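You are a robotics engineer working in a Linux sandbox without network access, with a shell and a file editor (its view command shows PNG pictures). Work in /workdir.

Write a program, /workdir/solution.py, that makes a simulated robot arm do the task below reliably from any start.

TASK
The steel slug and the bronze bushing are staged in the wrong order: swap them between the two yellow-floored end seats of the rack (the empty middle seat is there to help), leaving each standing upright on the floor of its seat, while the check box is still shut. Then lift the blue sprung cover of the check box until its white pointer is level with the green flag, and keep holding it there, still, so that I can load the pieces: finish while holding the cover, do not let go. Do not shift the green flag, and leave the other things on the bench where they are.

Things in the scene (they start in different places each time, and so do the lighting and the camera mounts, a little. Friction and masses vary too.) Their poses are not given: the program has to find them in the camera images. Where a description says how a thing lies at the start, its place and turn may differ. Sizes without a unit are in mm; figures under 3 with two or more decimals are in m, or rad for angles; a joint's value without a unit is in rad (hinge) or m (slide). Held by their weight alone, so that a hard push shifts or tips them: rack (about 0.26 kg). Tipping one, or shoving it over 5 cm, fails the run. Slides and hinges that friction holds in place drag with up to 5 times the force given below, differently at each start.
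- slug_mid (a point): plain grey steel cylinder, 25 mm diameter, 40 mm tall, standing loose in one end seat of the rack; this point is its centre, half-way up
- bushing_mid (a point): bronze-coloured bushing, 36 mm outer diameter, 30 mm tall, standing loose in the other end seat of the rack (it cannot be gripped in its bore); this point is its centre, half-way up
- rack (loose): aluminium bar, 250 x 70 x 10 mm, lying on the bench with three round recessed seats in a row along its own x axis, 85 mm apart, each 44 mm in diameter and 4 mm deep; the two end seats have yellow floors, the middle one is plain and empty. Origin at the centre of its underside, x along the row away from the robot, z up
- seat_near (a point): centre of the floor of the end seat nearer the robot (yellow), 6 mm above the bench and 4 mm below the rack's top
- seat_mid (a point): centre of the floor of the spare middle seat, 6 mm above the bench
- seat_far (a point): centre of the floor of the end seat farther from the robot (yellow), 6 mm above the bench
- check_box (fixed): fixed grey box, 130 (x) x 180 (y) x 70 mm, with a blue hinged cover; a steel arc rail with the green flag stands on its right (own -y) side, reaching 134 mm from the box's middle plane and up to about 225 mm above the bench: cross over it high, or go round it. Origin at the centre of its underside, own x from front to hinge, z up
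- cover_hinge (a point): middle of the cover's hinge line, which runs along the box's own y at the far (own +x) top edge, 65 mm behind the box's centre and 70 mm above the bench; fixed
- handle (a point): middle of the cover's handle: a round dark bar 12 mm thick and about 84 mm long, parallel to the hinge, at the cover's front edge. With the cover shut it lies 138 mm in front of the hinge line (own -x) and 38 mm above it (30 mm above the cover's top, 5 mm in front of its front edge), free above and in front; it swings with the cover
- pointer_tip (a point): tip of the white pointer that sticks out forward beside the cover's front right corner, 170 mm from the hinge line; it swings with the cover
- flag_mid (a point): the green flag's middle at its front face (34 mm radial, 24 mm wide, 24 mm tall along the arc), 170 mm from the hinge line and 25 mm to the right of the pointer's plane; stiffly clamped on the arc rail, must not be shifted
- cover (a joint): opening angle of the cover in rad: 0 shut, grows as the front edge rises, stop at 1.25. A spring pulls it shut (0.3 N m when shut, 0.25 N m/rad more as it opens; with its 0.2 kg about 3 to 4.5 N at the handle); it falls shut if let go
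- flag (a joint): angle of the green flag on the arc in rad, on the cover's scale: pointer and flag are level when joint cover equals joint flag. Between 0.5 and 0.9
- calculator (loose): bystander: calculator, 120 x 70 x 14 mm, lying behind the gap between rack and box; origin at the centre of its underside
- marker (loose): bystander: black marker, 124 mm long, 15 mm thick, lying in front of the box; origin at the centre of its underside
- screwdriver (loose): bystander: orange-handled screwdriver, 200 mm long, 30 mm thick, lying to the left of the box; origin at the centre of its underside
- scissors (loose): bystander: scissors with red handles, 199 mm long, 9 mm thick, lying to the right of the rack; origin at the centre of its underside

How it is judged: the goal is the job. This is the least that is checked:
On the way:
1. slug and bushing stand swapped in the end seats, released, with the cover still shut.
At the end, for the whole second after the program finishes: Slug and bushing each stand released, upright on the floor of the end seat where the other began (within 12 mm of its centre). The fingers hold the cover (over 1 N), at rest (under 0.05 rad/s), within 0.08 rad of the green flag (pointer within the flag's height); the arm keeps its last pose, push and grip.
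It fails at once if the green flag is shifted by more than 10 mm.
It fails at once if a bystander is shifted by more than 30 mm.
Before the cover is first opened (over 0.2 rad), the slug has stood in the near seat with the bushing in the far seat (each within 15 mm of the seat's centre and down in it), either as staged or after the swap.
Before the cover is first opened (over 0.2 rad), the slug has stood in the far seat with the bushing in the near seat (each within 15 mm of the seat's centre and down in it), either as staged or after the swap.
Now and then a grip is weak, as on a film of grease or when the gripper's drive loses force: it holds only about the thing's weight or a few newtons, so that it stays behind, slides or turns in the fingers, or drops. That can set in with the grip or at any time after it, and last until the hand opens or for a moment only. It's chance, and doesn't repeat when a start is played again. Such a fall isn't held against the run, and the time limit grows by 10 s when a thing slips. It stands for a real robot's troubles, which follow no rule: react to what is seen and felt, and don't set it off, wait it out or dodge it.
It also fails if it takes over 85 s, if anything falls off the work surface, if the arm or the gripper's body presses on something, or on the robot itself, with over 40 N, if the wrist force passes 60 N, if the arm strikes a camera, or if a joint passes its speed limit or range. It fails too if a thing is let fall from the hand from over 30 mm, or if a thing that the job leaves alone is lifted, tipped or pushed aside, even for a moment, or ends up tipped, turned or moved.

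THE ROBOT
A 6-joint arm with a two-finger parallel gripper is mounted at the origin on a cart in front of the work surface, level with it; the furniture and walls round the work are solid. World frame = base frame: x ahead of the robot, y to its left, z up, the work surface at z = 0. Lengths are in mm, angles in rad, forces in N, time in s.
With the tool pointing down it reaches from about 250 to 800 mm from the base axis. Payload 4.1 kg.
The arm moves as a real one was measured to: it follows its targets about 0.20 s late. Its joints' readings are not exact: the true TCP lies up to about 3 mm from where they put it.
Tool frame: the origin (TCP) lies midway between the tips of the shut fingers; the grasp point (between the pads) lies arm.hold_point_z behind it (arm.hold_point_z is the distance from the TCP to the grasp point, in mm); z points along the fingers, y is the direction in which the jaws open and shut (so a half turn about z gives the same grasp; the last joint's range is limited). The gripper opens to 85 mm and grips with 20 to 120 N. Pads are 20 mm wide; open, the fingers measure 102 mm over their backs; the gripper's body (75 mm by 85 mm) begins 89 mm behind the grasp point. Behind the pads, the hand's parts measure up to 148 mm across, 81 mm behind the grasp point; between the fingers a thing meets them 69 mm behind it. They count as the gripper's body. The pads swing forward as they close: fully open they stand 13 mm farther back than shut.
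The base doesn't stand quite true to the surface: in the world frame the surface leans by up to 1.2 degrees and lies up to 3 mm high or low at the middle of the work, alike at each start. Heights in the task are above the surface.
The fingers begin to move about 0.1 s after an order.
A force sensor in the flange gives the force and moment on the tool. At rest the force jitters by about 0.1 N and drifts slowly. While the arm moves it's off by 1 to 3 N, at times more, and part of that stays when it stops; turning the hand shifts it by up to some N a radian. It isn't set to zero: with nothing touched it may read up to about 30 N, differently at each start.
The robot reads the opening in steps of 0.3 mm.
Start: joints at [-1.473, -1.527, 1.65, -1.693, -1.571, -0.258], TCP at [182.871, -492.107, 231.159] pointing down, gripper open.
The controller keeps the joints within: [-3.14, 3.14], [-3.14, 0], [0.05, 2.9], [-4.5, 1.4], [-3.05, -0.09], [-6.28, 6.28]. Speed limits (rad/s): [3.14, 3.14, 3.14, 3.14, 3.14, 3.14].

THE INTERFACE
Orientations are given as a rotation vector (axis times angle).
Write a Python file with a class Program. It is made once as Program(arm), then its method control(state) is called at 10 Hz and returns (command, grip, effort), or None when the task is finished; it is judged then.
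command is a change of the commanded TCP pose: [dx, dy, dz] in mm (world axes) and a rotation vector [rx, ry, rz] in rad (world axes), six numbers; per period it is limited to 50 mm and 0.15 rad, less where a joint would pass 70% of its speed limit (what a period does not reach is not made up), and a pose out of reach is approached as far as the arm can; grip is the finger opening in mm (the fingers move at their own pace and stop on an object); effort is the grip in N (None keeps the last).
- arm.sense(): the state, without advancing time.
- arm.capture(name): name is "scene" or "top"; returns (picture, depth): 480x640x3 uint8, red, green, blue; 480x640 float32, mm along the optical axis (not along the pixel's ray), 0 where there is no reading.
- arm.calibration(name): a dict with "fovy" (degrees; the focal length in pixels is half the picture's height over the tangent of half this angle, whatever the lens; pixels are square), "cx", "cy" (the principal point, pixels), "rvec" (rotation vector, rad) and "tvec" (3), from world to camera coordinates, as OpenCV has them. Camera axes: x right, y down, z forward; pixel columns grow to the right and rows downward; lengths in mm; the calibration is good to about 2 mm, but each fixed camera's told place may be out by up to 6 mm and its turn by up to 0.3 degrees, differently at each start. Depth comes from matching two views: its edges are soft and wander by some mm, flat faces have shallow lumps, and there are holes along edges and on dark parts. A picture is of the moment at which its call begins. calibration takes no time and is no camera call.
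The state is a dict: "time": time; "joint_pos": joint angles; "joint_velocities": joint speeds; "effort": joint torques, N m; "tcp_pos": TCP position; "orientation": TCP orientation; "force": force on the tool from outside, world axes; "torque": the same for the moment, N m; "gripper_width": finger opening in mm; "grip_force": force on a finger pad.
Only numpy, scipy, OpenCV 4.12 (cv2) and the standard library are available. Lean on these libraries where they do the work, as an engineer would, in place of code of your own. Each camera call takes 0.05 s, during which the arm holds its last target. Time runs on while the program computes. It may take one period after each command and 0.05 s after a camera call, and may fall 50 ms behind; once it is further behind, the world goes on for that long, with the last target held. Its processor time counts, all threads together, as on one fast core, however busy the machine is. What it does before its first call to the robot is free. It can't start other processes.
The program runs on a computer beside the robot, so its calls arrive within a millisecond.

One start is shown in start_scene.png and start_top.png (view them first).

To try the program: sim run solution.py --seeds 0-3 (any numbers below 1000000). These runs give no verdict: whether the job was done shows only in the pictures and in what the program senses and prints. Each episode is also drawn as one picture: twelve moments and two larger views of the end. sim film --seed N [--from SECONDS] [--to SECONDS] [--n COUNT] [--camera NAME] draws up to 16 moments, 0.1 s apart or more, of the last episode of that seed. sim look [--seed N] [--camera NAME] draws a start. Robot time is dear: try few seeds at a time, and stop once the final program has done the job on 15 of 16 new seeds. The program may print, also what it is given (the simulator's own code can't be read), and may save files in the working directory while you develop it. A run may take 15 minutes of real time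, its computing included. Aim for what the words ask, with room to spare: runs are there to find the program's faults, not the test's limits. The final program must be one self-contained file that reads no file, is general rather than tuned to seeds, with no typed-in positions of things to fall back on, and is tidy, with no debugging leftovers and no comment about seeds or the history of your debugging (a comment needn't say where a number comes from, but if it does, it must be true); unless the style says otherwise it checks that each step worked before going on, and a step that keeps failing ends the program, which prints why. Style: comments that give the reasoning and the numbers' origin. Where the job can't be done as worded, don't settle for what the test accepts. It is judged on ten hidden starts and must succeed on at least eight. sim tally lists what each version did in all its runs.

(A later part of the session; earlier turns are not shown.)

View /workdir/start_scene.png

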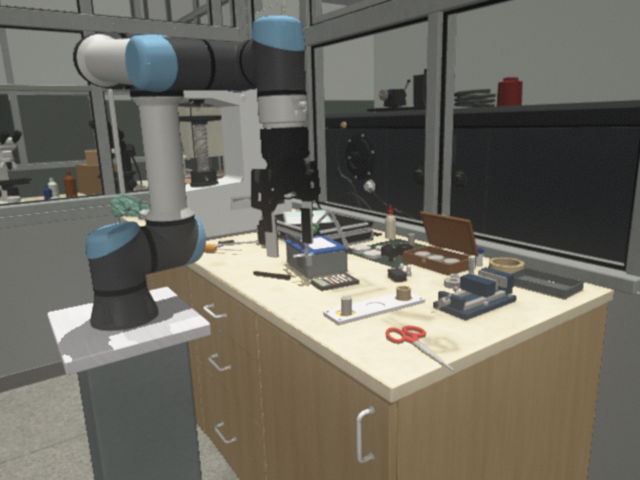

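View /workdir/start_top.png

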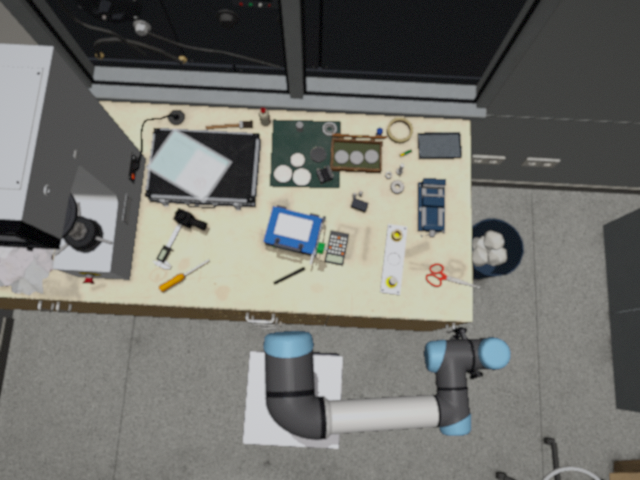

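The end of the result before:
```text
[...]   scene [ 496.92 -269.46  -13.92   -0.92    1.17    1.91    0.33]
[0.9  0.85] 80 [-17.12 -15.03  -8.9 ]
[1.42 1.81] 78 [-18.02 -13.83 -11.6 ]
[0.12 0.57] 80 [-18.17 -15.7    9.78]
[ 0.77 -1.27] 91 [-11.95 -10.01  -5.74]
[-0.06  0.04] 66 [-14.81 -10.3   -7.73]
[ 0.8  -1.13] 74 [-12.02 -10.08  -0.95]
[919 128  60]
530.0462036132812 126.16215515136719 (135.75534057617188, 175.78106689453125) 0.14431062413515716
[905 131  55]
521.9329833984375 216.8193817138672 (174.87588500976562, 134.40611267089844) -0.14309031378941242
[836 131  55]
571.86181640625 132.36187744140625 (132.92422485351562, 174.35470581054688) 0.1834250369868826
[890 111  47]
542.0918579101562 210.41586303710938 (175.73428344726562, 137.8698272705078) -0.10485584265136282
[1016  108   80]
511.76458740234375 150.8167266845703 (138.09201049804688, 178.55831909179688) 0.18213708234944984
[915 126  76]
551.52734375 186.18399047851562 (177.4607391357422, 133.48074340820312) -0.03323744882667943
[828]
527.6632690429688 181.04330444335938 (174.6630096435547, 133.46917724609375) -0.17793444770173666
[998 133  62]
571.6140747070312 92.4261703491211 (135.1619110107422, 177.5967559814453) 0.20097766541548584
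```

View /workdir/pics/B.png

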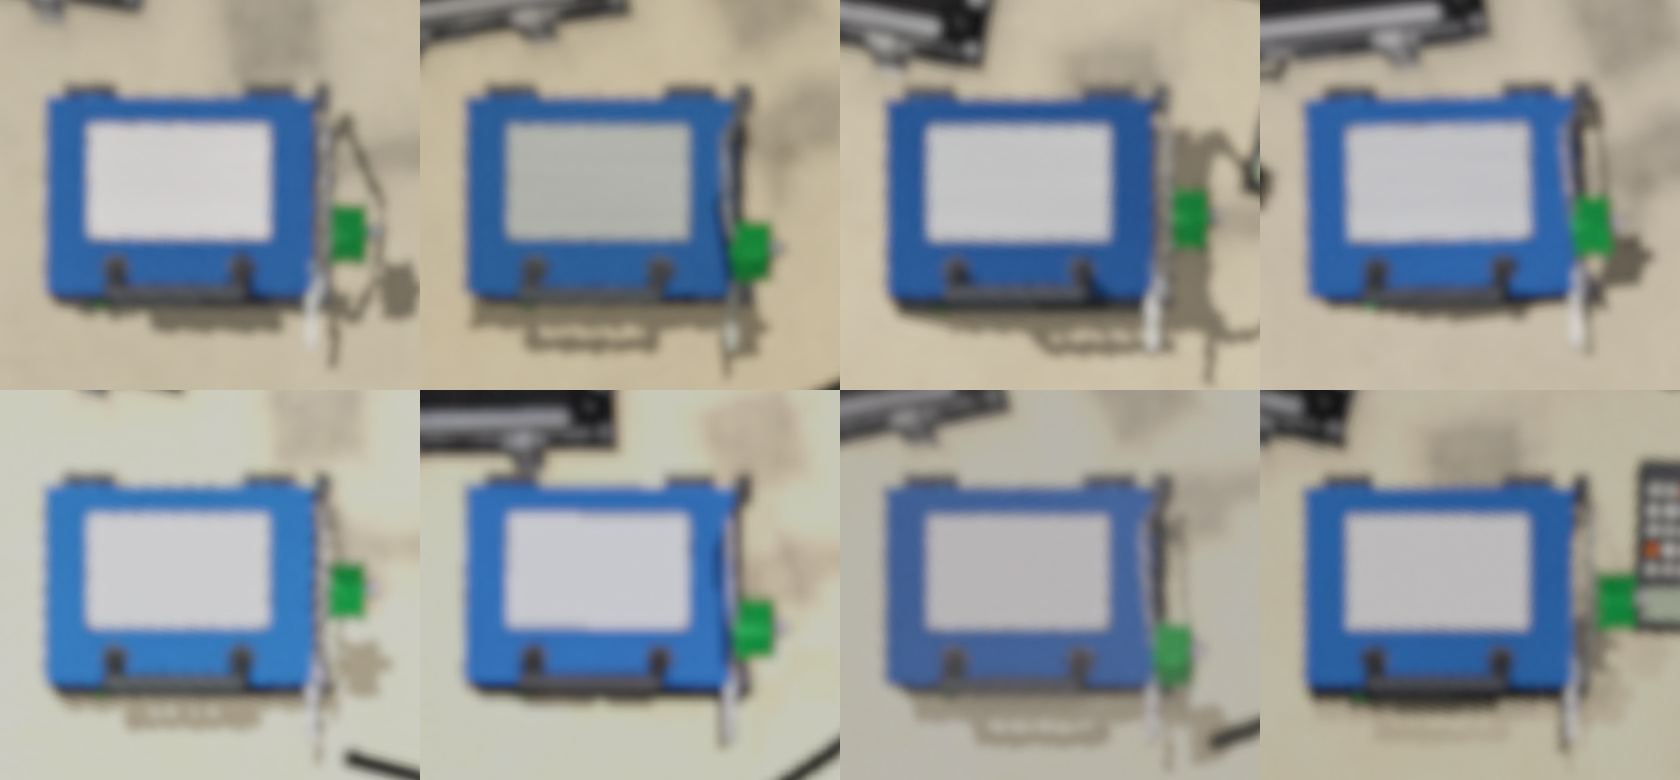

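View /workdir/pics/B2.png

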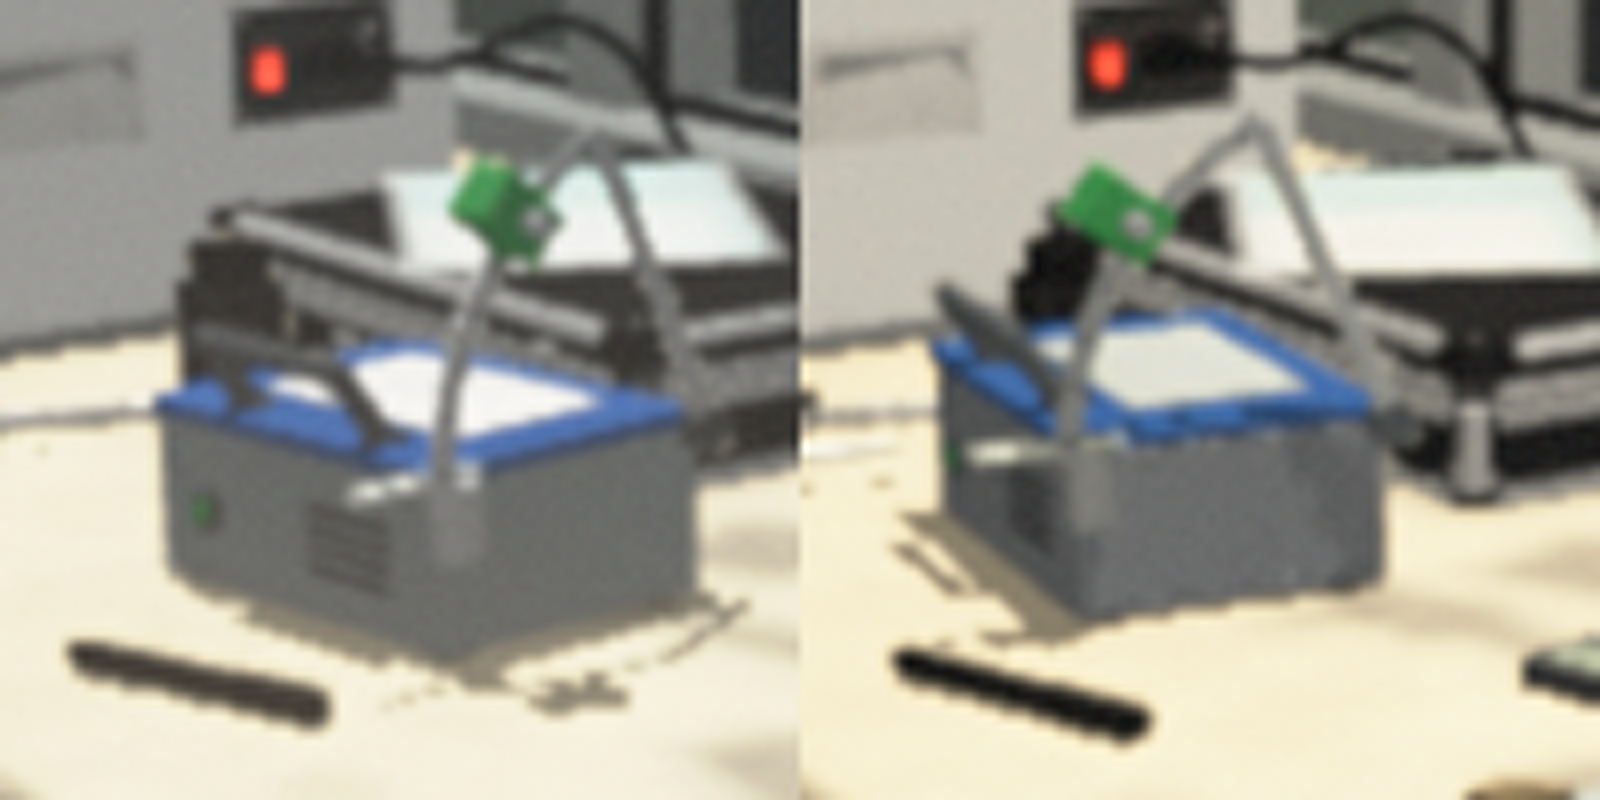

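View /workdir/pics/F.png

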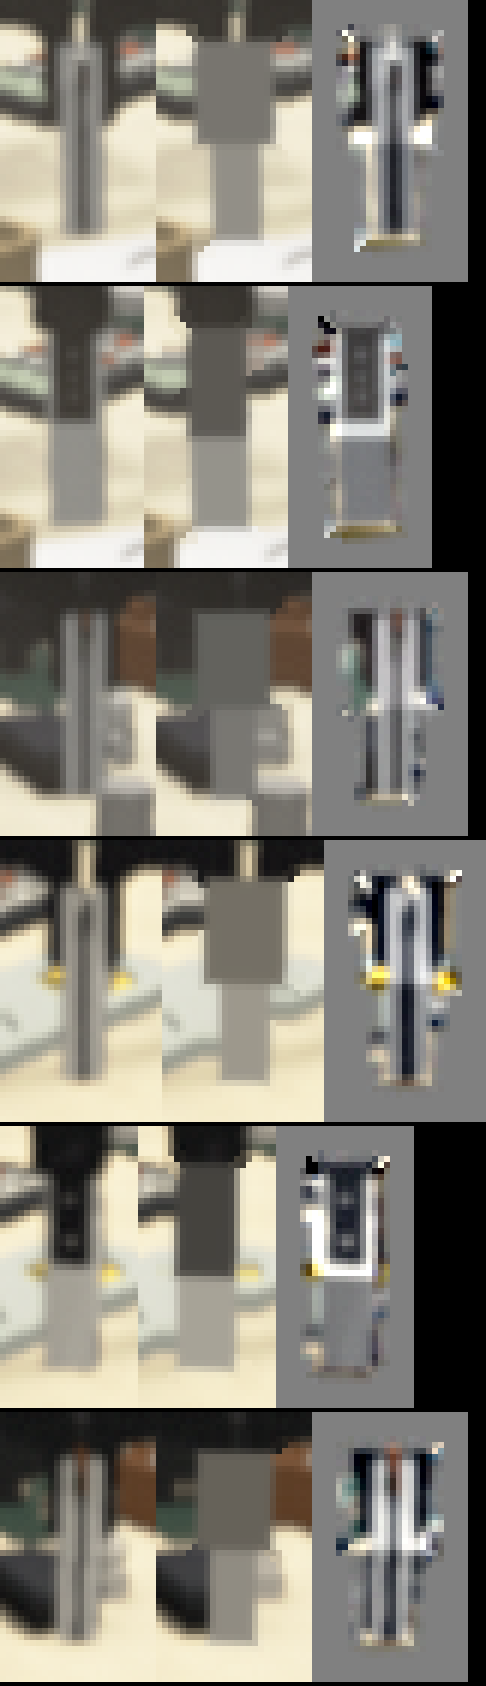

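```bash
cd /workdir; cat > solution.py <<'E'
"""Swap the slug and the bushing on the rack, then hold the check box's cover at the flag.

The cameras' told poses can be out by over 10 mm at the bench, but the bushing has only 4 mm of
play in its seat. So all work is done in the "bench frame", the scene camera's frame levelled on
the bench top, and the arm is tied to that frame by showing its shut fingers to that camera.
Things are located by drawing their known shapes and moving the drawing until it matches the
pictures. Lengths are in mm, angles in rad, forces in N.
"""
import itertools

import cv2
import numpy as np
from scipy import ndimage
from scipy.optimize import least_squares
from scipy.spatial import cKDTree
from scipy.spatial.transform import Rotation
from scipy.special import expit

PERIOD = 0.1
UP = np.array([0.0, 0.0, 1.0])
FLAT = np.array([1.0, 1.0, 0.0])

# Sizes from the task's description. Heights are above the bench.
RADIUS = {"slug": 12.5, "bushing": 18.0}
HEIGHT = {"slug": 40.0, "bushing": 30.0}
NEAR, MIDDLE, FAR = -85.0, 0.0, 85.0  # the seats, along the rack
SEAT_RADIUS, SEAT_FLOOR, RACK_TOP = 22.0, 6.0, 10.0
HINGE = np.array([65.0, 0.0, 70.0])  # in the box's frame
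HANDLE = np.array([-138.0, 0.0, 38.0])  # from the hinge, with the cover shut
HANDLE_THICKNESS = 12.0
COVER_TOP = 78.0

# Heights of the TCP.
GRIP_Z = 15.0  # 5 mm over the rack: a piece that slides down is still between the pads
CLEAR_Z = 72.0  # over the slug (46 mm, 50 on the rack's top), and not hiding it from the camera
CROSS_Z = 255.0  # over the arc rail (225 mm)

CARRY_GAP = 7.0  # under a carried piece: little, so that a dropped piece stays upright
DETOUR = 58.0  # slug's radius, 28 for the fingers round the bushing, and 17 to spare
EFFORT = 25.0  # many times the loads (under 5 N), yet the pads slide before the wrist's 60 N
TRIES = 4


class Failure(Exception):
    """A step cannot be done; the message says why."""


def unit(v):
    return v / np.linalg.norm(v)


# ---------------------------------------------------------------------------------- cameras

class Camera:
    """A fixed camera and its latest picture, posed in the bench frame once it is levelled."""

    def __init__(self, arm, name, sharpness):
        self.arm, self.name = arm, name
        self.sharpness = sharpness  # steepness of an edge in its pictures, per pixel
        told = arm.calibration(name)
        self.focal = 240 / np.tan(np.radians(told["fovy"]) / 2)
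        self.centre = np.array([told["cx"], told["cy"]])
        self.rotation = Rotation.from_rotvec(told["rvec"]).as_matrix()
        self.eye = -self.rotation.T @ told["tvec"]
        v, u = np.mgrid[:480, :640]
        rays = np.dstack([u - self.centre[0], v - self.centre[1], np.full(u.shape, self.focal)])
        self.rays = (rays / self.focal).astype(np.float32)

    def look(self, count):
        """Average some frames, against the noise in colour and the lumps in depth."""
        pictures, depths = zip(*(self.arm.capture(self.name) for _ in range(count)))
        self.image = np.mean(pictures, axis=0, dtype=np.float32)
        readings = np.count_nonzero(depths, axis=0).astype(np.float32)
        self.valid = 2 * readings > count
        depth = np.sum(depths, axis=0) / np.maximum(readings, 1)
        self.cloud = cv2.transform(self.rays * depth[..., None], np.c_[self.rotation.T, self.eye])

    def level(self):
        """Fit the bench top within the arm's reach and make it the plane z = 0."""
        points = self.cloud[::2, ::2][self.valid[::2, ::2]].astype(float)
        reach = np.hypot(points[:, 0], points[:, 1])
        points = points[(reach > 300) & (reach < 800) & (abs(points[:, 2]) < 25)]
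        design = np.c_[points[:, :2], np.ones(len(points))]
        keep = np.ones(len(points), bool)
        for _ in range(10):  # trim away what lies on the bench
            plane = np.linalg.lstsq(design[keep], points[keep, 2], rcond=None)[0]
            error = abs(points[:, 2] - design @ plane)
            keep = error < 3 * np.median(error[keep])
        self.tilt = Rotation.align_vectors([[-plane[0], -plane[1], 1]], [UP])[0]
        self.origin = plane[2] * UP
        tilt = self.tilt.as_matrix()
        self.rotation = self.rotation @ tilt
        self.eye = (self.eye - self.origin) @ tilt
        self.cloud = cv2.transform(self.cloud, np.c_[tilt.T, -self.origin @ tilt])

    def project(self, points):
        local = (points - self.eye) @ self.rotation.T
        return self.focal * local[..., :2] / local[..., 2:] + self.centre

    def at_height(self, u, v, z):
        """Where the rays of pixels meet a level plane."""
        rays = self.rays[v, u] @ self.rotation
        return self.eye + rays * (z - self.eye[2]) / rays[..., 2:]

    def sight(self, point):
        """Level unit vectors along and across the line of sight to a point."""
        along = unit((point - self.eye) * FLAT)
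        return along, np.cross(UP, along)

    def sample(self, image, points):
        """The picture's values at a 2-D array of points."""
        return cv2.remap(image, self.project(points).astype(np.float32), None, cv2.INTER_LINEAR)

    def mask(self, solids, margin):
        mask = np.zeros((480, 640), np.uint8)
        for solid in solids:
            corners = np.rint(self.project(solid)).astype(np.int32)
            cv2.fillConvexPoly(mask, cv2.convexHull(corners), 1)
        kernel = cv2.getStructuringElement(cv2.MORPH_ELLIPSE, (2 * margin + 1,) * 2)
        return cv2.dilate(mask, kernel)

    def patch(self, solids, margin):
        """Pixels on and round solids, their colours, and the nearest colours outside them."""
        mask = self.mask(solids, margin)
        u0, v0, width, height = cv2.boundingRect(mask)
        if min(u0, v0, 640 - u0 - width, 480 - v0 - height) < 1:
            raise Failure(f"a thing is out of the {self.name} camera's view")
        crop = np.s_[v0 - 1:v0 + height + 1, u0 - 1:u0 + width + 1]
        mask, image = mask[crop], self.image[crop]
        v, u = np.nonzero(mask)
        nearest = ndimage.distance_transform_edt(mask, return_distances=False, return_indices=True)
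        return np.c_[u + u0 - 1.0, v + v0 - 1.0], image[v, u], image[tuple(nearest[:, v, u])]

    def shares(self, solids, pixels):
        """How much of each pixel shows the background, and each solid (listed back to front)."""
        free, shares = np.ones(len(pixels)), []
        for solid in reversed(solids):
            corners = self.project(solid)
            corners = corners[cv2.convexHull(corners.astype(np.float32), returnPoints=False)[:, 0]]
            edges = np.roll(corners, -1, axis=0) - corners
            normals = edges[:, ::-1] * [1, -1] / (np.linalg.norm(edges, axis=1)[:, None] + 1e-9)
            outside = (normals @ pixels.T - (normals * corners).sum(axis=1)[:, None]).max(axis=0)
            shares.append(free * expit(-self.sharpness * outside))
            free = free - shares[-1]
        return free[:, None], np.array(shares).T


def fit(views, guess, margins=(3, 2)):
    """Adjust the parameters until drawings match pictures; views is [(camera, drawing), ...].

    A drawing maps the parameters to convex solids, each of one colour. The colours are solved
    for at every step, so the lighting does not matter. There is one round for each margin (in
    pixels round the drawing); each gives less weight to pixels that the drawing cannot explain.
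    """
    def errors(x):
        result = []
        for (camera, drawing), (pixels, seen, behind), weight in zip(views, patches, weights):
            free, shares = camera.shares(drawing(x), pixels)
            rest = seen - free * behind
            weighted = (shares * weight ** 2).T
            ridge = 0.01 * np.eye(len(weighted))  # a hidden solid has no colour to find
            colours = np.linalg.solve(weighted @ shares + ridge, weighted @ rest)
            result.append(weight * (rest - shares @ colours))
        return result

    x = np.array(guess, float)
    for margin in margins:
        patches = [camera.patch(drawing(x), margin) for camera, drawing in views]
        weights = [1.0] * len(views)
        weights = [(1 + (e ** 2).mean(axis=1, keepdims=True) / 15 ** 2) ** -0.5 for e in errors(x)]
        x = least_squares(lambda x: np.concatenate(errors(x)).ravel(), x, method="lm",
                          ftol=2e-3, max_nfev=8 * (len(x) + 1)).x
    return x


# ----------------------------------------------------------------------------------- shapes

def block(xs, ys, zs):
    return np.array(list(itertools.product(xs, ys, zs)), float)


# A 16-gon with the area of the unit circle.
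RING = 1.013 * np.array([[np.cos(a), np.sin(a), 0] for a in np.arange(16) * np.pi / 8])

RACK = [block((-125, 125), (-35, 35), (0, RACK_TOP)), block((-125, 125), (-35, 35), (RACK_TOP,)),
        *(21.5 * RING + [seat, 0, 8] for seat in (NEAR, FAR))]  # yellow shows half-way down

# In the tool's frame, as measured in pictures: black backs, grey fingers, the dark pads between.
FINGERS = [block((-8, 8), (-14, 14), (-70, -42)), block((-10, 10), (-8.5, 8.5), (-70, 0)),
           block((-10, 10), (-2, 2), (-62, 0))]


def place(points, pose):
    """From the frame of a thing lying on the bench at pose (x, y, yaw) to the bench frame."""
    c, s = np.cos(pose[2]), np.sin(pose[2])
    return np.asarray(points) @ [[c, s, 0], [-s, c, 0], [0, 0, 1]] + [pose[0], pose[1], 0]


def swing(points, angle):
    """From the cover's frame (origin on the hinge) to the box's, with the cover open by angle."""
    c, s = np.cos(angle), np.sin(angle)
    return np.asarray(points) @ [[c, 0, -s], [0, 1, 0], [s, 0, c]] + HINGE


def piece_solids(kind, base):
    """Side, top and bore of an upright piece."""
    ring, top = RADIUS[kind] * RING, base + HEIGHT[kind] * UP
    if kind == "slug":
        return [np.vstack([base + ring, top + ring]), top + ring]
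    foot = base + 2 * UP  # in a seat, the rim hides this much of it from the scene camera
    return [np.vstack([foot + ring, top + ring]), top + ring, top + 11 * RING]


def box_solids(pose, flag):
    """Body, cover, label, handle and flag; the label and the flag's y are measured in pictures."""
    solids = [block((-65, 65), (-90, 90), (0, 70)),
              swing(block((-133, 0), (-90, 90), (0, 8)), 0),
              swing(block((-96, -16), (-62, 62), (8.5,)), 0),
              swing(HANDLE + block((-5, 5), (-42, 42), (-5, 5)), 0),
              swing(block((-170, -136), (-131, -107), (-12, 12)), flag)]
    return [place(solid, pose) for solid in solids]


def tool_orientation(jaws, fingers=-UP):
    """The tool's orientation for given directions of the jaws' travel and of the fingers."""
    return Rotation.from_matrix(np.c_[np.cross(jaws, fingers), jaws, fingers])


# ------------------------------------------------------------------------------- perception

def find_end_seats(top):
    """The most yellow pair of spots a rack's length apart, near one first."""
    yellow = (top.image[..., :2].min(axis=2) - top.image[..., 2]) / (top.image.max(axis=2) + 20)
    yellow = cv2.GaussianBlur(np.maximum(yellow, 0), (0, 0), 2.5)
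    height = cv2.medianBlur(np.ascontiguousarray(top.cloud[..., 2]), 5)
    reach = np.hypot(top.cloud[..., 0], top.cloud[..., 1])
    peaks = yellow == cv2.dilate(yellow, np.ones((13, 13)))
    v, u = np.nonzero(peaks & (reach > 250) & (reach < 800) & (height > 0) & (height < 55))
    spots = top.at_height(u, v, RACK_TOP)
    pairs = []
    for i, j in itertools.combinations(np.argsort(-yellow[v, u])[:25], 2):
        between = (v[i] + v[j]) // 2, (u[i] + u[j]) // 2
        if abs(np.linalg.norm(spots[i] - spots[j]) - (FAR - NEAR)) < 18 and height[between] < 25:
            pairs.append((min(yellow[v[i], u[i]], yellow[v[j], u[j]]) - yellow[between], i, j))
    if not pairs:
        raise Failure("the rack's yellow seats are not to be seen")
    return sorted(spots[list(max(pairs)[1:])], key=np.linalg.norm)


def raised_points(scene):
    """Mask of what the scene camera sees at the height of the pieces' sides."""
    return scene.valid & (scene.cloud[..., 2] > 17) & (scene.cloud[..., 2] < 52)


def bronzeness(colours):
    """About 0.1 for steel and 0.33 for bronze."""
    return (colours[..., 0] - colours[..., 2]) / (colours[..., 0] + 1)


def axis_from_depth(scene, kind, points):
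    """Where an upright piece's axis meets the bench, from depth readings of its near side."""
    middle = np.median(points, axis=0) * FLAT
    return middle + 0.6 * RADIUS[kind] * scene.sight(middle)[0]


def fit_rack(cameras, poses, bases):
    """Refine the rack's pose for each camera, and the pieces' bases as the first one has them.

    The cameras disagree on where the rack is, but share its yaw and the pieces' places on it.
    """
    kinds = sorted(bases, key=lambda kind: -np.linalg.norm(bases[kind] - cameras[0].eye))
    local = [place(bases[kind] - np.r_[poses[0][:2], 0], (0, 0, -poses[0][2])) for kind in kinds]

    def unpack(x, index):
        pose = np.r_[x[5 + 2 * index:7 + 2 * index], x[0]]
        return pose, {kind: place(np.r_[x[1 + 2 * k:3 + 2 * k], local[k][2]], pose)
                      for k, kind in enumerate(kinds)}

    def drawing(x, index):
        pose, bases = unpack(x, index)
        return ([place(solid, pose) for solid in RACK]
                + [solid for kind in kinds for solid in piece_solids(kind, bases[kind])])

    guess = np.r_[poses[0][2], local[0][:2], local[1][:2], np.array(poses)[:, :2].ravel()]
    x = fit([(camera, lambda x, i=i: drawing(x, i)) for i, camera in enumerate(cameras)],
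            guess, margins=(3, 2, 2))
    return [unpack(x, i)[0] for i in range(len(cameras))], unpack(x, 0)[1]


def find_box(top):
    """The box's pose and the flag's angle, as the top camera has them."""
    red, _, blue = np.moveaxis(top.image, 2, 0)
    mask = (blue - red > 0.2 * blue + 10) & (abs(top.cloud[..., 2] - COVER_TOP) < 14)
    mask &= np.hypot(top.cloud[..., 0], top.cloud[..., 1]) < 800
    count, labels, stats, _ = cv2.connectedComponentsWithStats(mask.astype(np.uint8))
    for label in sorted(range(1, count), key=lambda k: -stats[k, cv2.CC_STAT_AREA])[:5]:
        v, u = np.nonzero(labels == label)
        outline = top.at_height(u, v, COVER_TOP)[:, :2].astype(np.float32)
        centre, size, turn = cv2.minAreaRect(outline)
        if abs(min(size) - 133) < 20 and abs(max(size) - 180) < 20:
            break
    else:
        raise Failure("the blue cover is not to be seen")
    yaw = np.radians(turn + 90 * (size[0] > size[1]))  # along the short side ...
    pose = np.r_[centre, (yaw + np.pi / 2) % np.pi - np.pi / 2]  # ... and away from the robot

    green = top.image[..., 1] - top.image[..., [0, 2]].max(axis=2)
    angles = np.linspace(0.4, 1.0, 61)
    arc = np.array([place(swing(block((-163, -153, -143), (-125, -119, -113), (-6, 6)), a), pose)
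                    for a in angles])
    scores = top.sample(green, arc).mean(axis=1)
    if scores.max() < 15:
        raise Failure("the green flag is not to be seen")
    x = fit([(top, lambda x: box_solids(x[:3], x[3]))], np.r_[pose, angles[scores.argmax()]])
    return x[:3], x[3]


# ---------------------------------------------------------------------------------- program

class Program:
    """The steps are generators that yield one TCP command per control period."""

    def __init__(self, arm):
        self.arm = arm
        self.scene = Camera(arm, "scene", sharpness=3.0)
        self.top = Camera(arm, "top", sharpness=2.2)
        self.hand_eye = np.zeros(3)  # where the scene camera sees the TCP, less where it is told
        self.opening = 85.0
        self.steps = self.job()

    def control(self, state):
        self.state = state
        try:
            command = next(self.steps, None)
        except Failure as failure:
            print(f"Stopped at {state['time']:.1f} s: {failure}")
            return None
        return None if command is None else (command, self.opening, EFFORT)

    def job(self):
        self.survey()
        yield from self.calibrate_hand()
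        # The slug, which tips more easily, gets the two short moves that stay over the rack.
        start = self.slug_start
        for kind, seat in (("slug", MIDDLE), ("bushing", start), ("slug", -start)):
            yield from self.transfer(kind, seat)
        if not self.seated("bushing", start):
            yield from self.transfer("bushing", start)
        yield from self.open_cover()

    # ------------------------------------------------------------------------------- motion

    def tcp(self, state=None):
        """The measured TCP, in the bench frame."""
        world = (state or self.state)["tcp_pos"]
        return self.scene.tilt.inv().apply(world - self.scene.origin) + self.hand_eye

    def force(self):
        """Force on the tool since self.tare was taken, in the bench frame."""
        return self.scene.tilt.inv().apply(self.state["force"] - self.tare)

    def step(self, target, orientation=None):
        """The command that takes the commanded pose to the given one."""
        orientation = self.orientation if orientation is None else orientation
        change = [target - self.target, (orientation * self.orientation.inv()).as_rotvec()]
        self.target, self.orientation = np.array(target), orientation
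        return self.scene.tilt.apply(change).ravel()

    def wait(self, seconds):
        for _ in range(round(seconds / PERIOD)):
            yield np.zeros(6)

    def follow(self, path, seconds, orientation=None, alarm=None):
        """Run along path(0..1), easing in and out; stop and return False if alarm() is raised."""
        first = self.orientation
        turn = np.zeros(3) if orientation is None else (orientation * first.inv()).as_rotvec()
        # At most 0.8 rad/s on average: the peak, 1.5 times that, is inside 0.15 rad a period.
        count = int(np.ceil(max(seconds, np.linalg.norm(turn) / 0.8, 0.3) / PERIOD))
        for t in np.arange(1, count + 1) / count:
            u = t * t * (3 - 2 * t)
            yield self.step(path(u), Rotation.from_rotvec(u * turn) * first)
            if alarm and alarm():
                yield self.step(self.tcp())
                return False
        return True

    def move(self, goal, speed, orientation=None, alarm=None):
        start = self.target
        return (yield from self.follow(lambda u: start + u * (goal - start),
                                       np.linalg.norm(goal - start) / speed, orientation, alarm))

    def move_z(self, z, speed, alarm=None):
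        return (yield from self.move(self.target * FLAT + z * UP, speed, alarm=alarm))

    def settle(self):
        """Wait until the arm, which lags by 0.2 s, has arrived."""
        for _ in range(10):
            if np.linalg.norm(self.tcp() - self.target) < 0.3:
                return
            yield np.zeros(6)
        if np.linalg.norm(self.tcp() - self.target) > 3:
            raise Failure("the arm does not reach its target")

    def approach(self, goal):
        """Bring the open fingers round a thing; False if they meet something on the way."""
        self.tare = self.state["force"]
        # Moving, the force reading is off by some N; 10 N is a real touch.
        clear = yield from self.move(goal, 70, alarm=lambda: np.linalg.norm(self.force()) > 10)
        if clear:
            yield from self.settle()
        return clear

    def set_opening(self, opening):
        """Move the fingers at 60 mm/s, slower than their own pace, so as not to knock things."""
        self.opening = self.state["gripper_width"]
        while self.opening != opening:
            self.opening = float(np.clip(opening, self.opening - 6, self.opening + 6))
            yield np.zeros(6)

    def grasp(self, width):
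        """Close on a thing of the given width; False if the fingers find something else."""
        yield from self.set_opening(width - 4)
        self.opening = 0.0
        yield from self.wait(0.4)
        return self.gripping(width)

    def gripping(self, width):
        return abs(self.state["gripper_width"] - width) < 3 and self.state["grip_force"] > 1

    # --------------------------------------------------------------------------- first look

    def survey(self):
        """Find the rack, the pieces and the box while the parked arm hides none from above."""
        scene, top = self.scene, self.top
        for camera in (scene, top):
            camera.look(6)
            camera.level()
        self.target = self.tcp()
        self.orientation = scene.tilt.inv() * Rotation.from_rotvec(self.state["orientation"])

        near, far = find_end_seats(top)
        raised = raised_points(scene)
        # Within 36 mm: a piece's radius plus the worst disagreement of the two cameras.
        masks = [raised & (np.linalg.norm(scene.cloud[..., :2] - seat[:2], axis=2) < 36)
                 for seat in (near, far)]
        if min(mask.sum() for mask in masks) < 25:
            raise Failure("an end seat of the rack is empty")
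        tints = [np.median(bronzeness(scene.image[mask])) for mask in masks]
        self.tint_divide = np.mean(tints)
        self.slug_start = NEAR if tints[0] < tints[1] else FAR
        kinds = ("slug", "bushing") if self.slug_start == NEAR else ("bushing", "slug")
        bases = {kind: axis_from_depth(scene, kind, scene.cloud[mask]) + SEAT_FLOOR * UP
                 for kind, mask in zip(kinds, masks)}
        yaw = np.arctan2(*(far - near)[1::-1])
        guesses = [np.r_[sum(ends)[:2] / 2, yaw] for ends in (bases.values(), (near, far))]
        (self.rack, top_rack), self.bases = fit_rack([scene, top], guesses, bases)
        if not (self.seated("slug", self.slug_start) and self.seated("bushing", -self.slug_start)):
            raise Failure("the pieces are not seen standing in the end seats")

        self.top_offset = self.rack - top_rack  # from the top camera's frame to the bench frame
        self.top_box, self.flag = find_box(top)
        pieces = [solid for item in self.bases.items() for solid in piece_solids(*item)]
        self.clutter = cKDTree(scene.cloud[raised & (scene.mask(pieces, 3) == 0)])
        self.choose_detour(top_rack)

    def choose_detour(self, pose):
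        """Choose the side on which the bushing goes round the slug, and how high."""
        heights = cv2.medianBlur(np.where(self.top.valid, self.top.cloud[..., 2], 0), 5)

        def highest(side, length, far_edge):
            strip = np.mgrid[-length:length:4, 48:far_edge:4, :1][..., 0].transpose(1, 2, 0)
            return self.top.sample(heights, place(strip * [1, side, 1], pose)).max()

        # The piece and the fingers sweep a low strip; the hand, from 80 mm up, a wider one.
        needs = {side: max(RACK_TOP, highest(side, 85, DETOUR + 35), highest(side, 120, 140) - 70)
                 for side in (-1, 1)}
        facing = -int(np.sign(self.scene.sight(self.seat(MIDDLE))[1] @ place([-1, 0, 0], pose * UP)))
        # The side facing the camera keeps the bushing in view, which is worth 8 mm of height.
        self.detour_side = min(needs, key=lambda side: needs[side] - 8 * (side == facing))
        self.detour_floor = needs[self.detour_side]

    def calibrate_hand(self):
        """Show the shut fingers to the scene camera over the empty seat, to learn its error."""
        scene, spot = self.scene, self.seat(MIDDLE) * FLAT
        along, across = scene.sight(spot)
        # The jaws close across the line of sight. That is the direction the camera measures
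        # best, and the only one in which closing moves a piece; also the piece stays in view.
        jaws = across * np.sign(across @ self.orientation.apply([0, 1, 0]))
        self.opening = 0.0
        yield from self.move(spot + 130 * UP, 300, tool_orientation(jaws))
        yield from self.move_z(35, 150)  # 25 over the rack: twice the camera's worst error
        yield from self.settle()
        scene.look(6)

        told = self.tcp()
        offsets = (scene.cloud[scene.valid] - told) @ np.c_[along, across, UP]
        near = offsets[(abs(offsets[:, :2]) < 30).all(axis=1) & (abs(offsets[:, 2] - 20) < 32)]
        if len(near) < 30:
            raise Failure("the scene camera does not see the fingers")
        shapes = [self.orientation.apply(solid) + told for solid in FINGERS]
        guess = [np.median(near[:, 1]), np.percentile(near[:, 2], 2) - 1]
        side, rise = fit([(scene, lambda x: [s + x[0] * across + x[1] * UP for s in shapes])],
                         guess, margins=(3, 2, 2))
        # The picture fixes the ray; depth, on the middle of the near face, the place along it.
        face = near[(abs(near[:, 1] - side) < 4) & (near[:, 2] > rise + 6)]
        ray = told - scene.eye
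        self.hand_eye = side * across + rise * UP + (np.median(face[:, 0]) + 10) * ray / (ray @ along)
        if not np.linalg.norm(self.hand_eye) < 20:
            raise Failure("the scene camera and the arm disagree by more than they can")
        self.target = self.target + self.hand_eye

    # --------------------------------------------------------------------------------- swap

    def seat(self, seat):
        return place([seat, 0, SEAT_FLOOR], self.rack)

    def seated(self, kind, seat):
        """Whether a piece was last seen down in a seat, allowing 2 mm for the camera."""
        offset = self.bases[kind] - self.seat(seat)
        return offset[2] == 0 and np.linalg.norm(offset) < SEAT_RADIUS - RADIUS[kind] + 2

    def relocate(self):
        """Look again for the rack and both pieces, wherever near it they have come to stand."""
        scene = self.scene
        scene.look(4)
        mask = raised_points(scene)
        mask &= np.linalg.norm(scene.cloud[..., :2] - self.rack[:2], axis=2) < 190
        points, tints = scene.cloud[mask], bronzeness(scene.image[mask])
        new = self.clutter.query(points)[0] > 6
        sides, guesses = {}, {}
        for kind, colour in (("slug", tints < self.tint_divide), ("bushing", tints > self.tint_divide)):
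            own = points[new & colour]
            groups = cKDTree(own[:, :2]).query_ball_point(own[:, :2], RADIUS[kind] + 3)
            sides[kind] = own[max(groups, key=len, default=[])]
            if len(sides[kind]) < 20:
                raise Failure(f"the {kind} is not to be seen standing near the rack")
            guesses[kind] = axis_from_depth(scene, kind, sides[kind]) + SEAT_FLOOR * UP
        (rack,), bases = fit_rack([scene], [self.rack], guesses)
        self.dbg_reloc = (rack.copy(), dict(bases), guesses)
        # The first look, with both cameras, is the better one unless the rack has been moved.
        if max(np.linalg.norm(place([s, 0, SEAT_FLOOR], rack) - self.seat(s)) for s in (NEAR, FAR)) > 2:
            self.rack = rack
        for kind, base in bases.items():
            # The picture alone confuses a higher piece with a farther one; depth tells them apart.
            along, across = scene.sight(base)
            offsets = (sides[kind] - base) @ np.c_[along, across, UP]
            face = offsets[(abs(offsets[:, 1]) < RADIUS[kind] - 5) & (offsets[:, 2] < HEIGHT[kind] - 7)]
            if len(face) < 5:
                raise Failure(f"the {kind} is not seen standing upright")
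            farther = np.median(face[:, 0] + np.sqrt(RADIUS[kind] ** 2 - face[:, 1] ** 2))
            ray = base - scene.eye
            shift = farther * ray / (ray @ along)
            self.dbg_reloc += (kind, farther)
            self.bases[kind] = base + shift if abs(shift[2]) > 2.5 else base

    def transfer(self, kind, seat):
        """Move a piece to a seat, taking it up again from wherever a slip has left it."""
        for _ in range(TRIES):
            down = False
            if (yield from self.pick(kind)):
                carried = yield from self.carry(kind, seat)
                down = yield from (self.lower_into_seat() if carried else self.put_down(kind))
            yield from self.set_opening(2 * RADIUS[kind] + 20)
            yield from self.wait(0.2)
            yield from self.move_z(CLEAR_Z, 100)
            yield from self.settle()
            self.relocate()
            if down and self.seated(kind, seat):
                return
            print(f"The {kind} has not reached its seat; taking it up again")
        raise Failure(f"the {kind} did not reach its seat in {TRIES} tries")

    def pick(self, kind):
        base = self.bases[kind]
        self.opening = 2 * RADIUS[kind] + 24
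        if self.target[2] < CLEAR_Z:
            yield from self.move_z(CLEAR_Z, 100)
        yield from self.move(base * FLAT + CLEAR_Z * UP, 160)
        yield from self.wait(0.2)
        if not (yield from self.approach(base * FLAT + GRIP_Z * UP)):
            return False
        if not (yield from self.grasp(2 * RADIUS[kind])):
            return False
        self.held = base - self.target  # from the TCP to the middle of the piece's underside
        return True

    def sag(self, kind):
        """How far the held piece's lower edge is seen below where the grip should have it."""
        base = self.tcp(self.arm.sense()) + self.held
        picture = self.arm.capture("scene")[0]
        along, across = self.scene.sight(base)
        drops = np.arange(-12, 25, 0.5)
        strip = (base - RADIUS[kind] * along - drops[:, None, None] * UP
                 + np.array([-3, 0, 3])[:, None] * across)
        colours = self.scene.sample(picture, strip).mean(axis=1)
        differs = np.linalg.norm(colours - colours[:8].mean(axis=0), axis=1) > 45
        return drops[differs.argmax()] if differs.any() else drops[-1]

    def carry(self, kind, seat):
        """Lift the held piece a little and take it over a seat; False if it slips."""
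        start, goal = (self.target + self.held) * FLAT, self.seat(seat) * FLAT
        other = self.bases["slug" if kind == "bushing" else "bushing"] * FLAT
        line, length = goal - start, np.linalg.norm(goal - start)
        nearest = start + line * np.clip((other - start) @ line / max(length, 1) ** 2, 0, 1)
        floor, bulge = RACK_TOP, np.zeros(3)
        if np.linalg.norm(other - nearest) < DETOUR - 10:
            aside = place([0, self.detour_side, 0], self.rack * UP)
            floor = self.detour_floor
            bulge = aside * (DETOUR - ((start + goal) / 2 - other) @ aside)
        height = (floor + CARRY_GAP) * UP
        sags = []

        def slipped():
            # A piece that slides keeps the fingers apart, so only the camera can tell. Two
            # pictures in a row must agree, as a dark background can hide the edge in one.
            sags.append(self.sag(kind))
            self.dbg_sags = sags
            return not self.gripping(2 * RADIUS[kind]) or (len(sags) > 1 and min(sags[-2:]) > 4)

        def path(u):  # half an ellipse, flat unless the other piece is in the way
            turn = np.pi * u
            along = (1 - np.cos(turn)) / 2 if bulge.any() else u
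            return start + along * line + np.sin(turn) * bulge + height - self.held

        for motion in (lambda: self.move(path(0), 40, alarm=slipped),
                       lambda: self.follow(path, 0.2, alarm=slipped) if False else self.move(path(0), 40, alarm=slipped),
                       lambda: self.follow(path, (length + np.linalg.norm(bulge)) / 110, alarm=slipped),
                       lambda: self.move(path(1), 40, alarm=slipped)):
            if not (yield from motion()):
                print(f"The {kind} slipped")
                return False
        return True

    def touch_down(self, lowest):
        """Creep down until the held piece touches or its underside is at lowest; return its height.

        At 6 mm/s the arm's lag adds little more than 1 mm of push, which is taken back.
        """
        self.tare = self.state["force"]
        while self.force()[2] < 4 and self.tcp()[2] + self.held[2] > lowest:
            if self.target[2] < self.tcp()[2] - 5:
                raise Failure("the arm does not follow downward")
            yield self.step(self.target - 0.6 * UP)
        touch = self.tcp()[2]
        self.dbg_touch = (touch + self.held[2], self.force())
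        yield self.step(self.target * FLAT + touch * UP)
        return touch + self.held[2]

    def lower_into_seat(self):
        """Set the piece on the seat's floor; False if it only meets the rim, 4 mm higher."""
        centre = self.target * FLAT
        along = self.scene.sight(centre)[0]  # the direction in which its place is least sure
        hover = (RACK_TOP + 2 - self.held[2]) * UP
        for shift in (0, 4, -4):
            yield from self.move(self.target * FLAT + hover, 30)
            if shift:
                yield from self.move(centre + shift * along + hover, 30)
            yield from self.settle()
            if (yield from self.touch_down(SEAT_FLOOR - 2)) < SEAT_FLOOR + 2:
                return True
        return False

    def put_down(self, kind):
        """After a slip, lower what is still between the fingers, so that it does not fall."""
        if self.state["gripper_width"] > RADIUS[kind]:
            yield from self.settle()
            yield from self.touch_down(RACK_TOP + 2 + self.held[2])  # fingertips clear the rack
        return False

    # -------------------------------------------------------------------------------- cover

    def handle(self, angle):
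        return place(swing(HANDLE, angle), self.box)

    def open_cover(self):
        self.box = self.top_box + self.top_offset
        forward = place([1, 0, 0], self.box * UP)
        # The hand leans back so that, at the flag, the jaws close nearly along the handle's path:
        # the handle then rests on a pad and does not hang by friction. The cap keeps the wrist
        # away from the shoulder.
        lean = min(np.pi / 2 - np.arctan2(HANDLE[2], -HANDLE[0]) - self.flag, 0.52)
        fingers = np.sin(lean) * forward - np.cos(lean) * UP
        jaws = np.cos(lean) * forward + np.sin(lean) * UP
        orientation = tool_orientation(jaws * np.sign(jaws @ self.orientation.apply([0, 1, 0])), fingers)

        yield from self.move_z(CROSS_Z, 250)
        self.opening = 40.0
        yield from self.move((self.handle(0) - 50 * fingers) * FLAT + CROSS_Z * UP, 300, orientation)
        yield from self.settle()
        self.refine_box()

        # The handle lies 16 mm from the fingertips, which then clear the cover at any angle. The
        # jaws aim 2 mm high, so that they lift the shut cover rather than press it on its stop.
        grip = 16 * fingers
        for _ in range(TRIES):
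            self.opening = 40.0
            yield from self.move(self.handle(0) + grip - 55 * fingers, 180)
            yield from self.settle()
            if (yield from self.approach(self.handle(0) + grip + 2 * jaws)):
                self.tare = self.state["force"]
                if (yield from self.grasp(HANDLE_THICKNESS)) and (yield from self.lift_cover(grip)):
                    return
            print("The cover is not held; taking its handle again")
            yield from self.set_opening(40.0)
            yield from self.move(self.target - 55 * fingers, 120)
        raise Failure(f"the cover could not be held at the flag in {TRIES} tries")

    def refine_box(self):
        """Fit the box and the flag in both cameras, now that the hand hides them from neither."""
        self.scene.look(3)
        x = fit([(self.scene, lambda x: box_solids(x[:3], x[3])),
                 (self.top, lambda x: box_solids(np.r_[x[4:], x[2]], x[3]))],
                np.r_[self.box, self.flag, self.top_box[:2]], margins=(3, 2, 2))
        self.dbg_box = (self.box, self.flag, x)
        if np.linalg.norm(x[:2] - self.box[:2]) > 15 or abs(x[3] - self.flag) > 0.08:
            raise Failure("the cameras disagree about the box")
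        # Seen directly, and carried over from the rack, its place is about equally sure.
        self.box, self.flag = np.r_[(x[:2] + self.box[:2]) / 2, x[2]], x[3]

    def swing_cover(self, grip, first, last, seconds):
        """Take the handle along its arc; False if it gets away."""
        def path(u):
            angle = first + u * (last - first)
            self.angle = angle
            # Give way to force toward or along the hinge, which only comes from a wrong arc.
            tangent = unit(self.handle(angle + 0.01) - self.handle(angle))
            force = self.force() - (self.force() @ tangent) * tangent
            size = np.linalg.norm(force)
            if size > 3:
                self.give = self.give + 0.03 * (size - 3) * force / size
            return self.handle(angle) + grip + self.give

        return (yield from self.follow(path, seconds, alarm=lambda: not self.gripping(HANDLE_THICKNESS)))

    def lift_cover(self, grip):
        self.give = np.zeros(3)
        held = yield from self.swing_cover(grip, 0.015, self.flag, 3.0)
        if held:
            held = yield from self.swing_cover(grip, self.flag, self.flag, 0.6)
        yield from self.wait(0.6)
        return held and self.gripping(HANDLE_THICKNESS)
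E
cat > devtail.py <<'E'

import pickle as _pk, os as _os
np.set_printoptions(precision=2,suppress=True,linewidth=200)
_Base=Program
class Program(_Base):
    def __init__(s,arm):
        s.shots=[];s.log=[];s.last={}
        super().__init__(arm)
        for cam in (s.scene,s.top):
            def look(n,cam=cam,orig=cam.look):
                orig(n);s.shots.append((cam.name,s.state['time'],cam.image.astype('u1'),cam.cloud.astype('f2'),cam.valid))
            cam.look=look
    def control(s,st):
        try: r=super().control(st)
        except Exception:
            import traceback;traceback.print_exc();print(traceback.format_exc());r=None
        s.log.append((st['time'],st['tcp_pos'],st['force'],st['gripper_width'],st['grip_force'],st['joint_pos']))
        for k in ('hand_eye','rack','detour_side','detour_floor','top_offset','dbg_reloc','dbg_touch','dbg_box','held','dbg_x'):
            v=getattr(s,k,None)
            if v is not None and s.last.get(k) is not v:
                s.last[k]=v
                if k=='dbg_reloc':
                    print(f"{st['time']:.1f} reloc drack",v[0]-s.rack,{q:place(b-np.r_[s.rack[:2],0],(0,0,-s.rack[2])) for q,b in s.bases.items()},'guess err',[ (v[2][q]-v[1][q])[:2] for q in v[1]],[x if isinstance(x,str) else round(float(x),1) for x in v[3:]])
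                else:
                    if k=='dbg_touch': print('   sags',[float(x) for x in s.dbg_sags])
                    print(f"{st['time']:.1f}",k,v)
        if r is None:
            print('END',round(st['time'],1),'w',st['gripper_width'],'gf',round(st['grip_force'],1),'F',s.force() if hasattr(s,'tare') else None,'give',getattr(s,'give',None),'flag',getattr(s,'flag',None),'q',st['joint_pos'])
            s.scene.look(2);s.top.look(2)
            keep={k:v for k,v in vars(s).items() if k in('box','flag','rack','bases','hand_eye','log','shots','top_box','top_offset')}
            keep['cams']={c.name:{k:v for k,v in vars(c).items() if k in('name','sharpness','focal','centre','rotation','eye')} for c in(s.scene,s.top)}
            name='runs/%d.pkl'%abs(round(s.arm.calibration('top')['tvec'][0]*100));print(name)
            _pk.dump(keep,open(name,'wb'))
        return r
E
mkdir -p runs; cat solution.py devtail.py > dev.py; sim run dev.py --seeds 0-1
```

```text
seed 0: ran (33.18 s, 0.63 s of it while the program computed)
  peaks (forces smoothed over 0.04 s; joint_speed as a share of its limit): {'wrist_N': 8.14, 'joint_speed': 0.6}
  printed:
    0.0 hand_eye [0. 0. 0.]
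    0.0 rack [ 531.03 -312.15   -0.24]
    0.0 detour_side -1
    0.0 detour_floor 10.0
    0.0 top_offset [ 1.02 -6.33  0.  ]
    3.5 hand_eye [-2.24 -5.71  3.99]
    7.2 held [ 0.  0. -9.]
    The slug slipped
       sags [5.5, 7.0]
    8.5 dbg_touch (np.float64(6.131864179935592), array([-1.03,  1.11,  7.  ]))
    The slug has not reached its seat; taking it up again
    10.3 rack [ 531.2  -311.2    -0.23]
    10.3 reloc drack [0. 0. 0.] {'slug': array([82.06, -6.4 ,  6.  ]), 'bushing': array([-84.37,   1.9 ,   6.  ])} guess err [array([1.72, 1.7 ]), array([-1.46, -1.37])] ['slug', 4.7, 'bushing', 0.6]
    13.3 held [ 0.  0. -9.]
    The slug slipped
       sags [3.0, 4.5, 8.0]
    14.9 dbg_touch (np.float64(8.678246055022683), array([-0.87,  0.33,  4.42]))
    The slug has not reached its seat; taking it up again
    16.7 rack [ 531.62 -310.09   -0.22]
    16.7 reloc drack [0. 0. 0.] {'slug': array([82.6 , -7.23,  6.  ]), 'bushing': array([-84.04,   2.13,   6.  ])} guess err [array([-0.12,  0.18]), array([ 0.15, -0.07])] ['slug', 3.5, 'bushing', 0.6]
    19.7 held [ 0.  0. -9.]
    The slug slipped
       sags [4.0, 5.5, 1.5, 0.0, -4.0, -4.0, -4.0, -4.0, -3.5, -4.0, 16.5, 17.0]
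    23.6 dbg_touch (np.float64(9.800256564819612), array([-0.02,  0.35,  5.57]))
    The slug has not reached its seat; taking it up again
    25.4 rack [ 531.07 -310.9    -0.24]
    25.4 reloc drack [0. 0. 0.] {'slug': array([35.24,  0.38,  6.  ]), 'bushing': array([-84.61,  -2.54,   6.  ])} guess err [array([0.15, 0.37]), array([-0.19,  3.78])] ['slug', 3.6, 'bushing', 4.0]
    28.3 held [ 0.  0. -9.]
    The slug slipped
       sags [7.0, 8.5]
    29.6 dbg_touch (np.float64(6.094602816809729), array([-1.19,  1.07,  6.24]))
    The slug has not reached its seat; taking it up again
    Stopped at 31.4 s: the slug did not reach its seat in 4 tries
    31.4 reloc drack [-0.13 -0.13 -0.  ] {'slug': array([35.61, -0.85,  6.  ]), 'bushing': array([-84.27,  -2.67,   6.  ])} guess err [array([0.77, 0.77]), array([1.12, 2.95])] ['slug', 3.8, 'bushing', 4.1]
    END 31.4 w 44.88 gf 0.0 F [ 0.08 -0.09  0.74] give None flag 0.7611568958914741 q [-0.71 -1.12  1.55 -1.98 -1.58  1.59]
    runs/3683.pkl
seed 1: ran (35.4 s, 0.7 s of it while the program computed)
  peaks (forces smoothed over 0.04 s; joint_speed as a share of its limit): {'wrist_N': 10.07, 'joint_speed': 0.57}
  printed:
    0.0 hand_eye [0. 0. 0.]
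    0.0 rack [ 519.12 -178.2     0.23]
    0.0 detour_side -1
    0.0 detour_floor 10.0
    0.0 top_offset [ 8.95 -8.61  0.  ]
    3.8 hand_eye [ 0.25 -2.32 -3.98]
    7.6 held [ 0.  0. -9.]
    The slug slipped
       sags [-2.0, 0.0, 3.0, 2.0, 1.0, 1.5, 1.5, 1.5, 1.5, 4.5, 6.5]
    11.2 dbg_touch (np.float64(10.155823526790023), array([0.03, 0.43, 4.55]))
    The slug has not reached its seat; taking it up again
    13.1 reloc drack [-0.31  0.03  0.  ] {'slug': array([48.26, -1.42, 10.31]), 'bushing': array([-85.52,   0.8 ,   6.  ])} guess err [array([ -9.52, -12.56]), array([-1.93, -3.22])] ['slug', -12.1, 'bushing', -2.3]
    16.1 held [ 0.    0.   -4.69]
    The slug slipped
       sags [-1.0, 0.0, 2.5, 4.5, 5.5]
    18.1 dbg_touch (np.float64(10.500517085014005), array([-0.17,  0.47,  4.9 ]))
    The slug has not reached its seat; taking it up again
    19.9 reloc drack [-0.35 -0.02  0.  ] {'slug': array([47.65, -0.76, 10.21]), 'bushing': array([-85.53,   0.74,   6.  ])} guess err [array([ -8.44, -12.07]), array([-1.29, -3.6 ])] ['slug', -11.8, 'bushing', -2.4]
    22.9 held [ 0.    0.   -4.79]
    The slug slipped
       sags [-1.5, 0.0, 2.5, 4.5, 5.5]
    24.9 dbg_touch (np.float64(10.406340454691716), array([-0.88,  0.33,  4.49]))
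    The slug has not reached its seat; taking it up again
    26.7 reloc drack [-0.35 -0.03  0.  ] {'slug': array([47.52, -0.26, 10.1 ]), 'bushing': array([-85.55,   0.74,   6.  ])} guess err [array([ -8.87, -11.32]), array([-1.64, -3.25])] ['slug', -11.5, 'bushing', -2.0]
    29.7 held [ 0.   0.  -4.9]
    The slug slipped
       sags [-1.5, 0.0, 2.5, 4.5, 5.5]
    31.9 dbg_touch (np.float64(10.231726452109196), array([-1.72,  0.41,  9.13]))
    The slug has not reached its seat; taking it up again
    Stopped at 33.6 s: the slug did not reach its seat in 4 tries
    33.6 reloc drack [-0.34 -0.    0.  ] {'slug': array([47.68,  0.17, 10.06]), 'bushing': array([-85.54,   0.72,   6.  ])} guess err [array([ -9.26, -12.11]), array([-1.02, -3.85])] ['slug', -11.4, 'bushing', -2.5]
    END 33.6 w 44.88 gf 0.0 F [-0.47 -0.39  1.59] give None flag 0.7128503957814475 q [-0.51 -1.25  1.73 -2.03 -1.57  1.7 ]
    runs/4363.pkl
seed 0 drawn, picture: /workdir/pics/film_12_0.png
seed 1 drawn, picture: /workdir/pics/film_12_1.png
2 run
```

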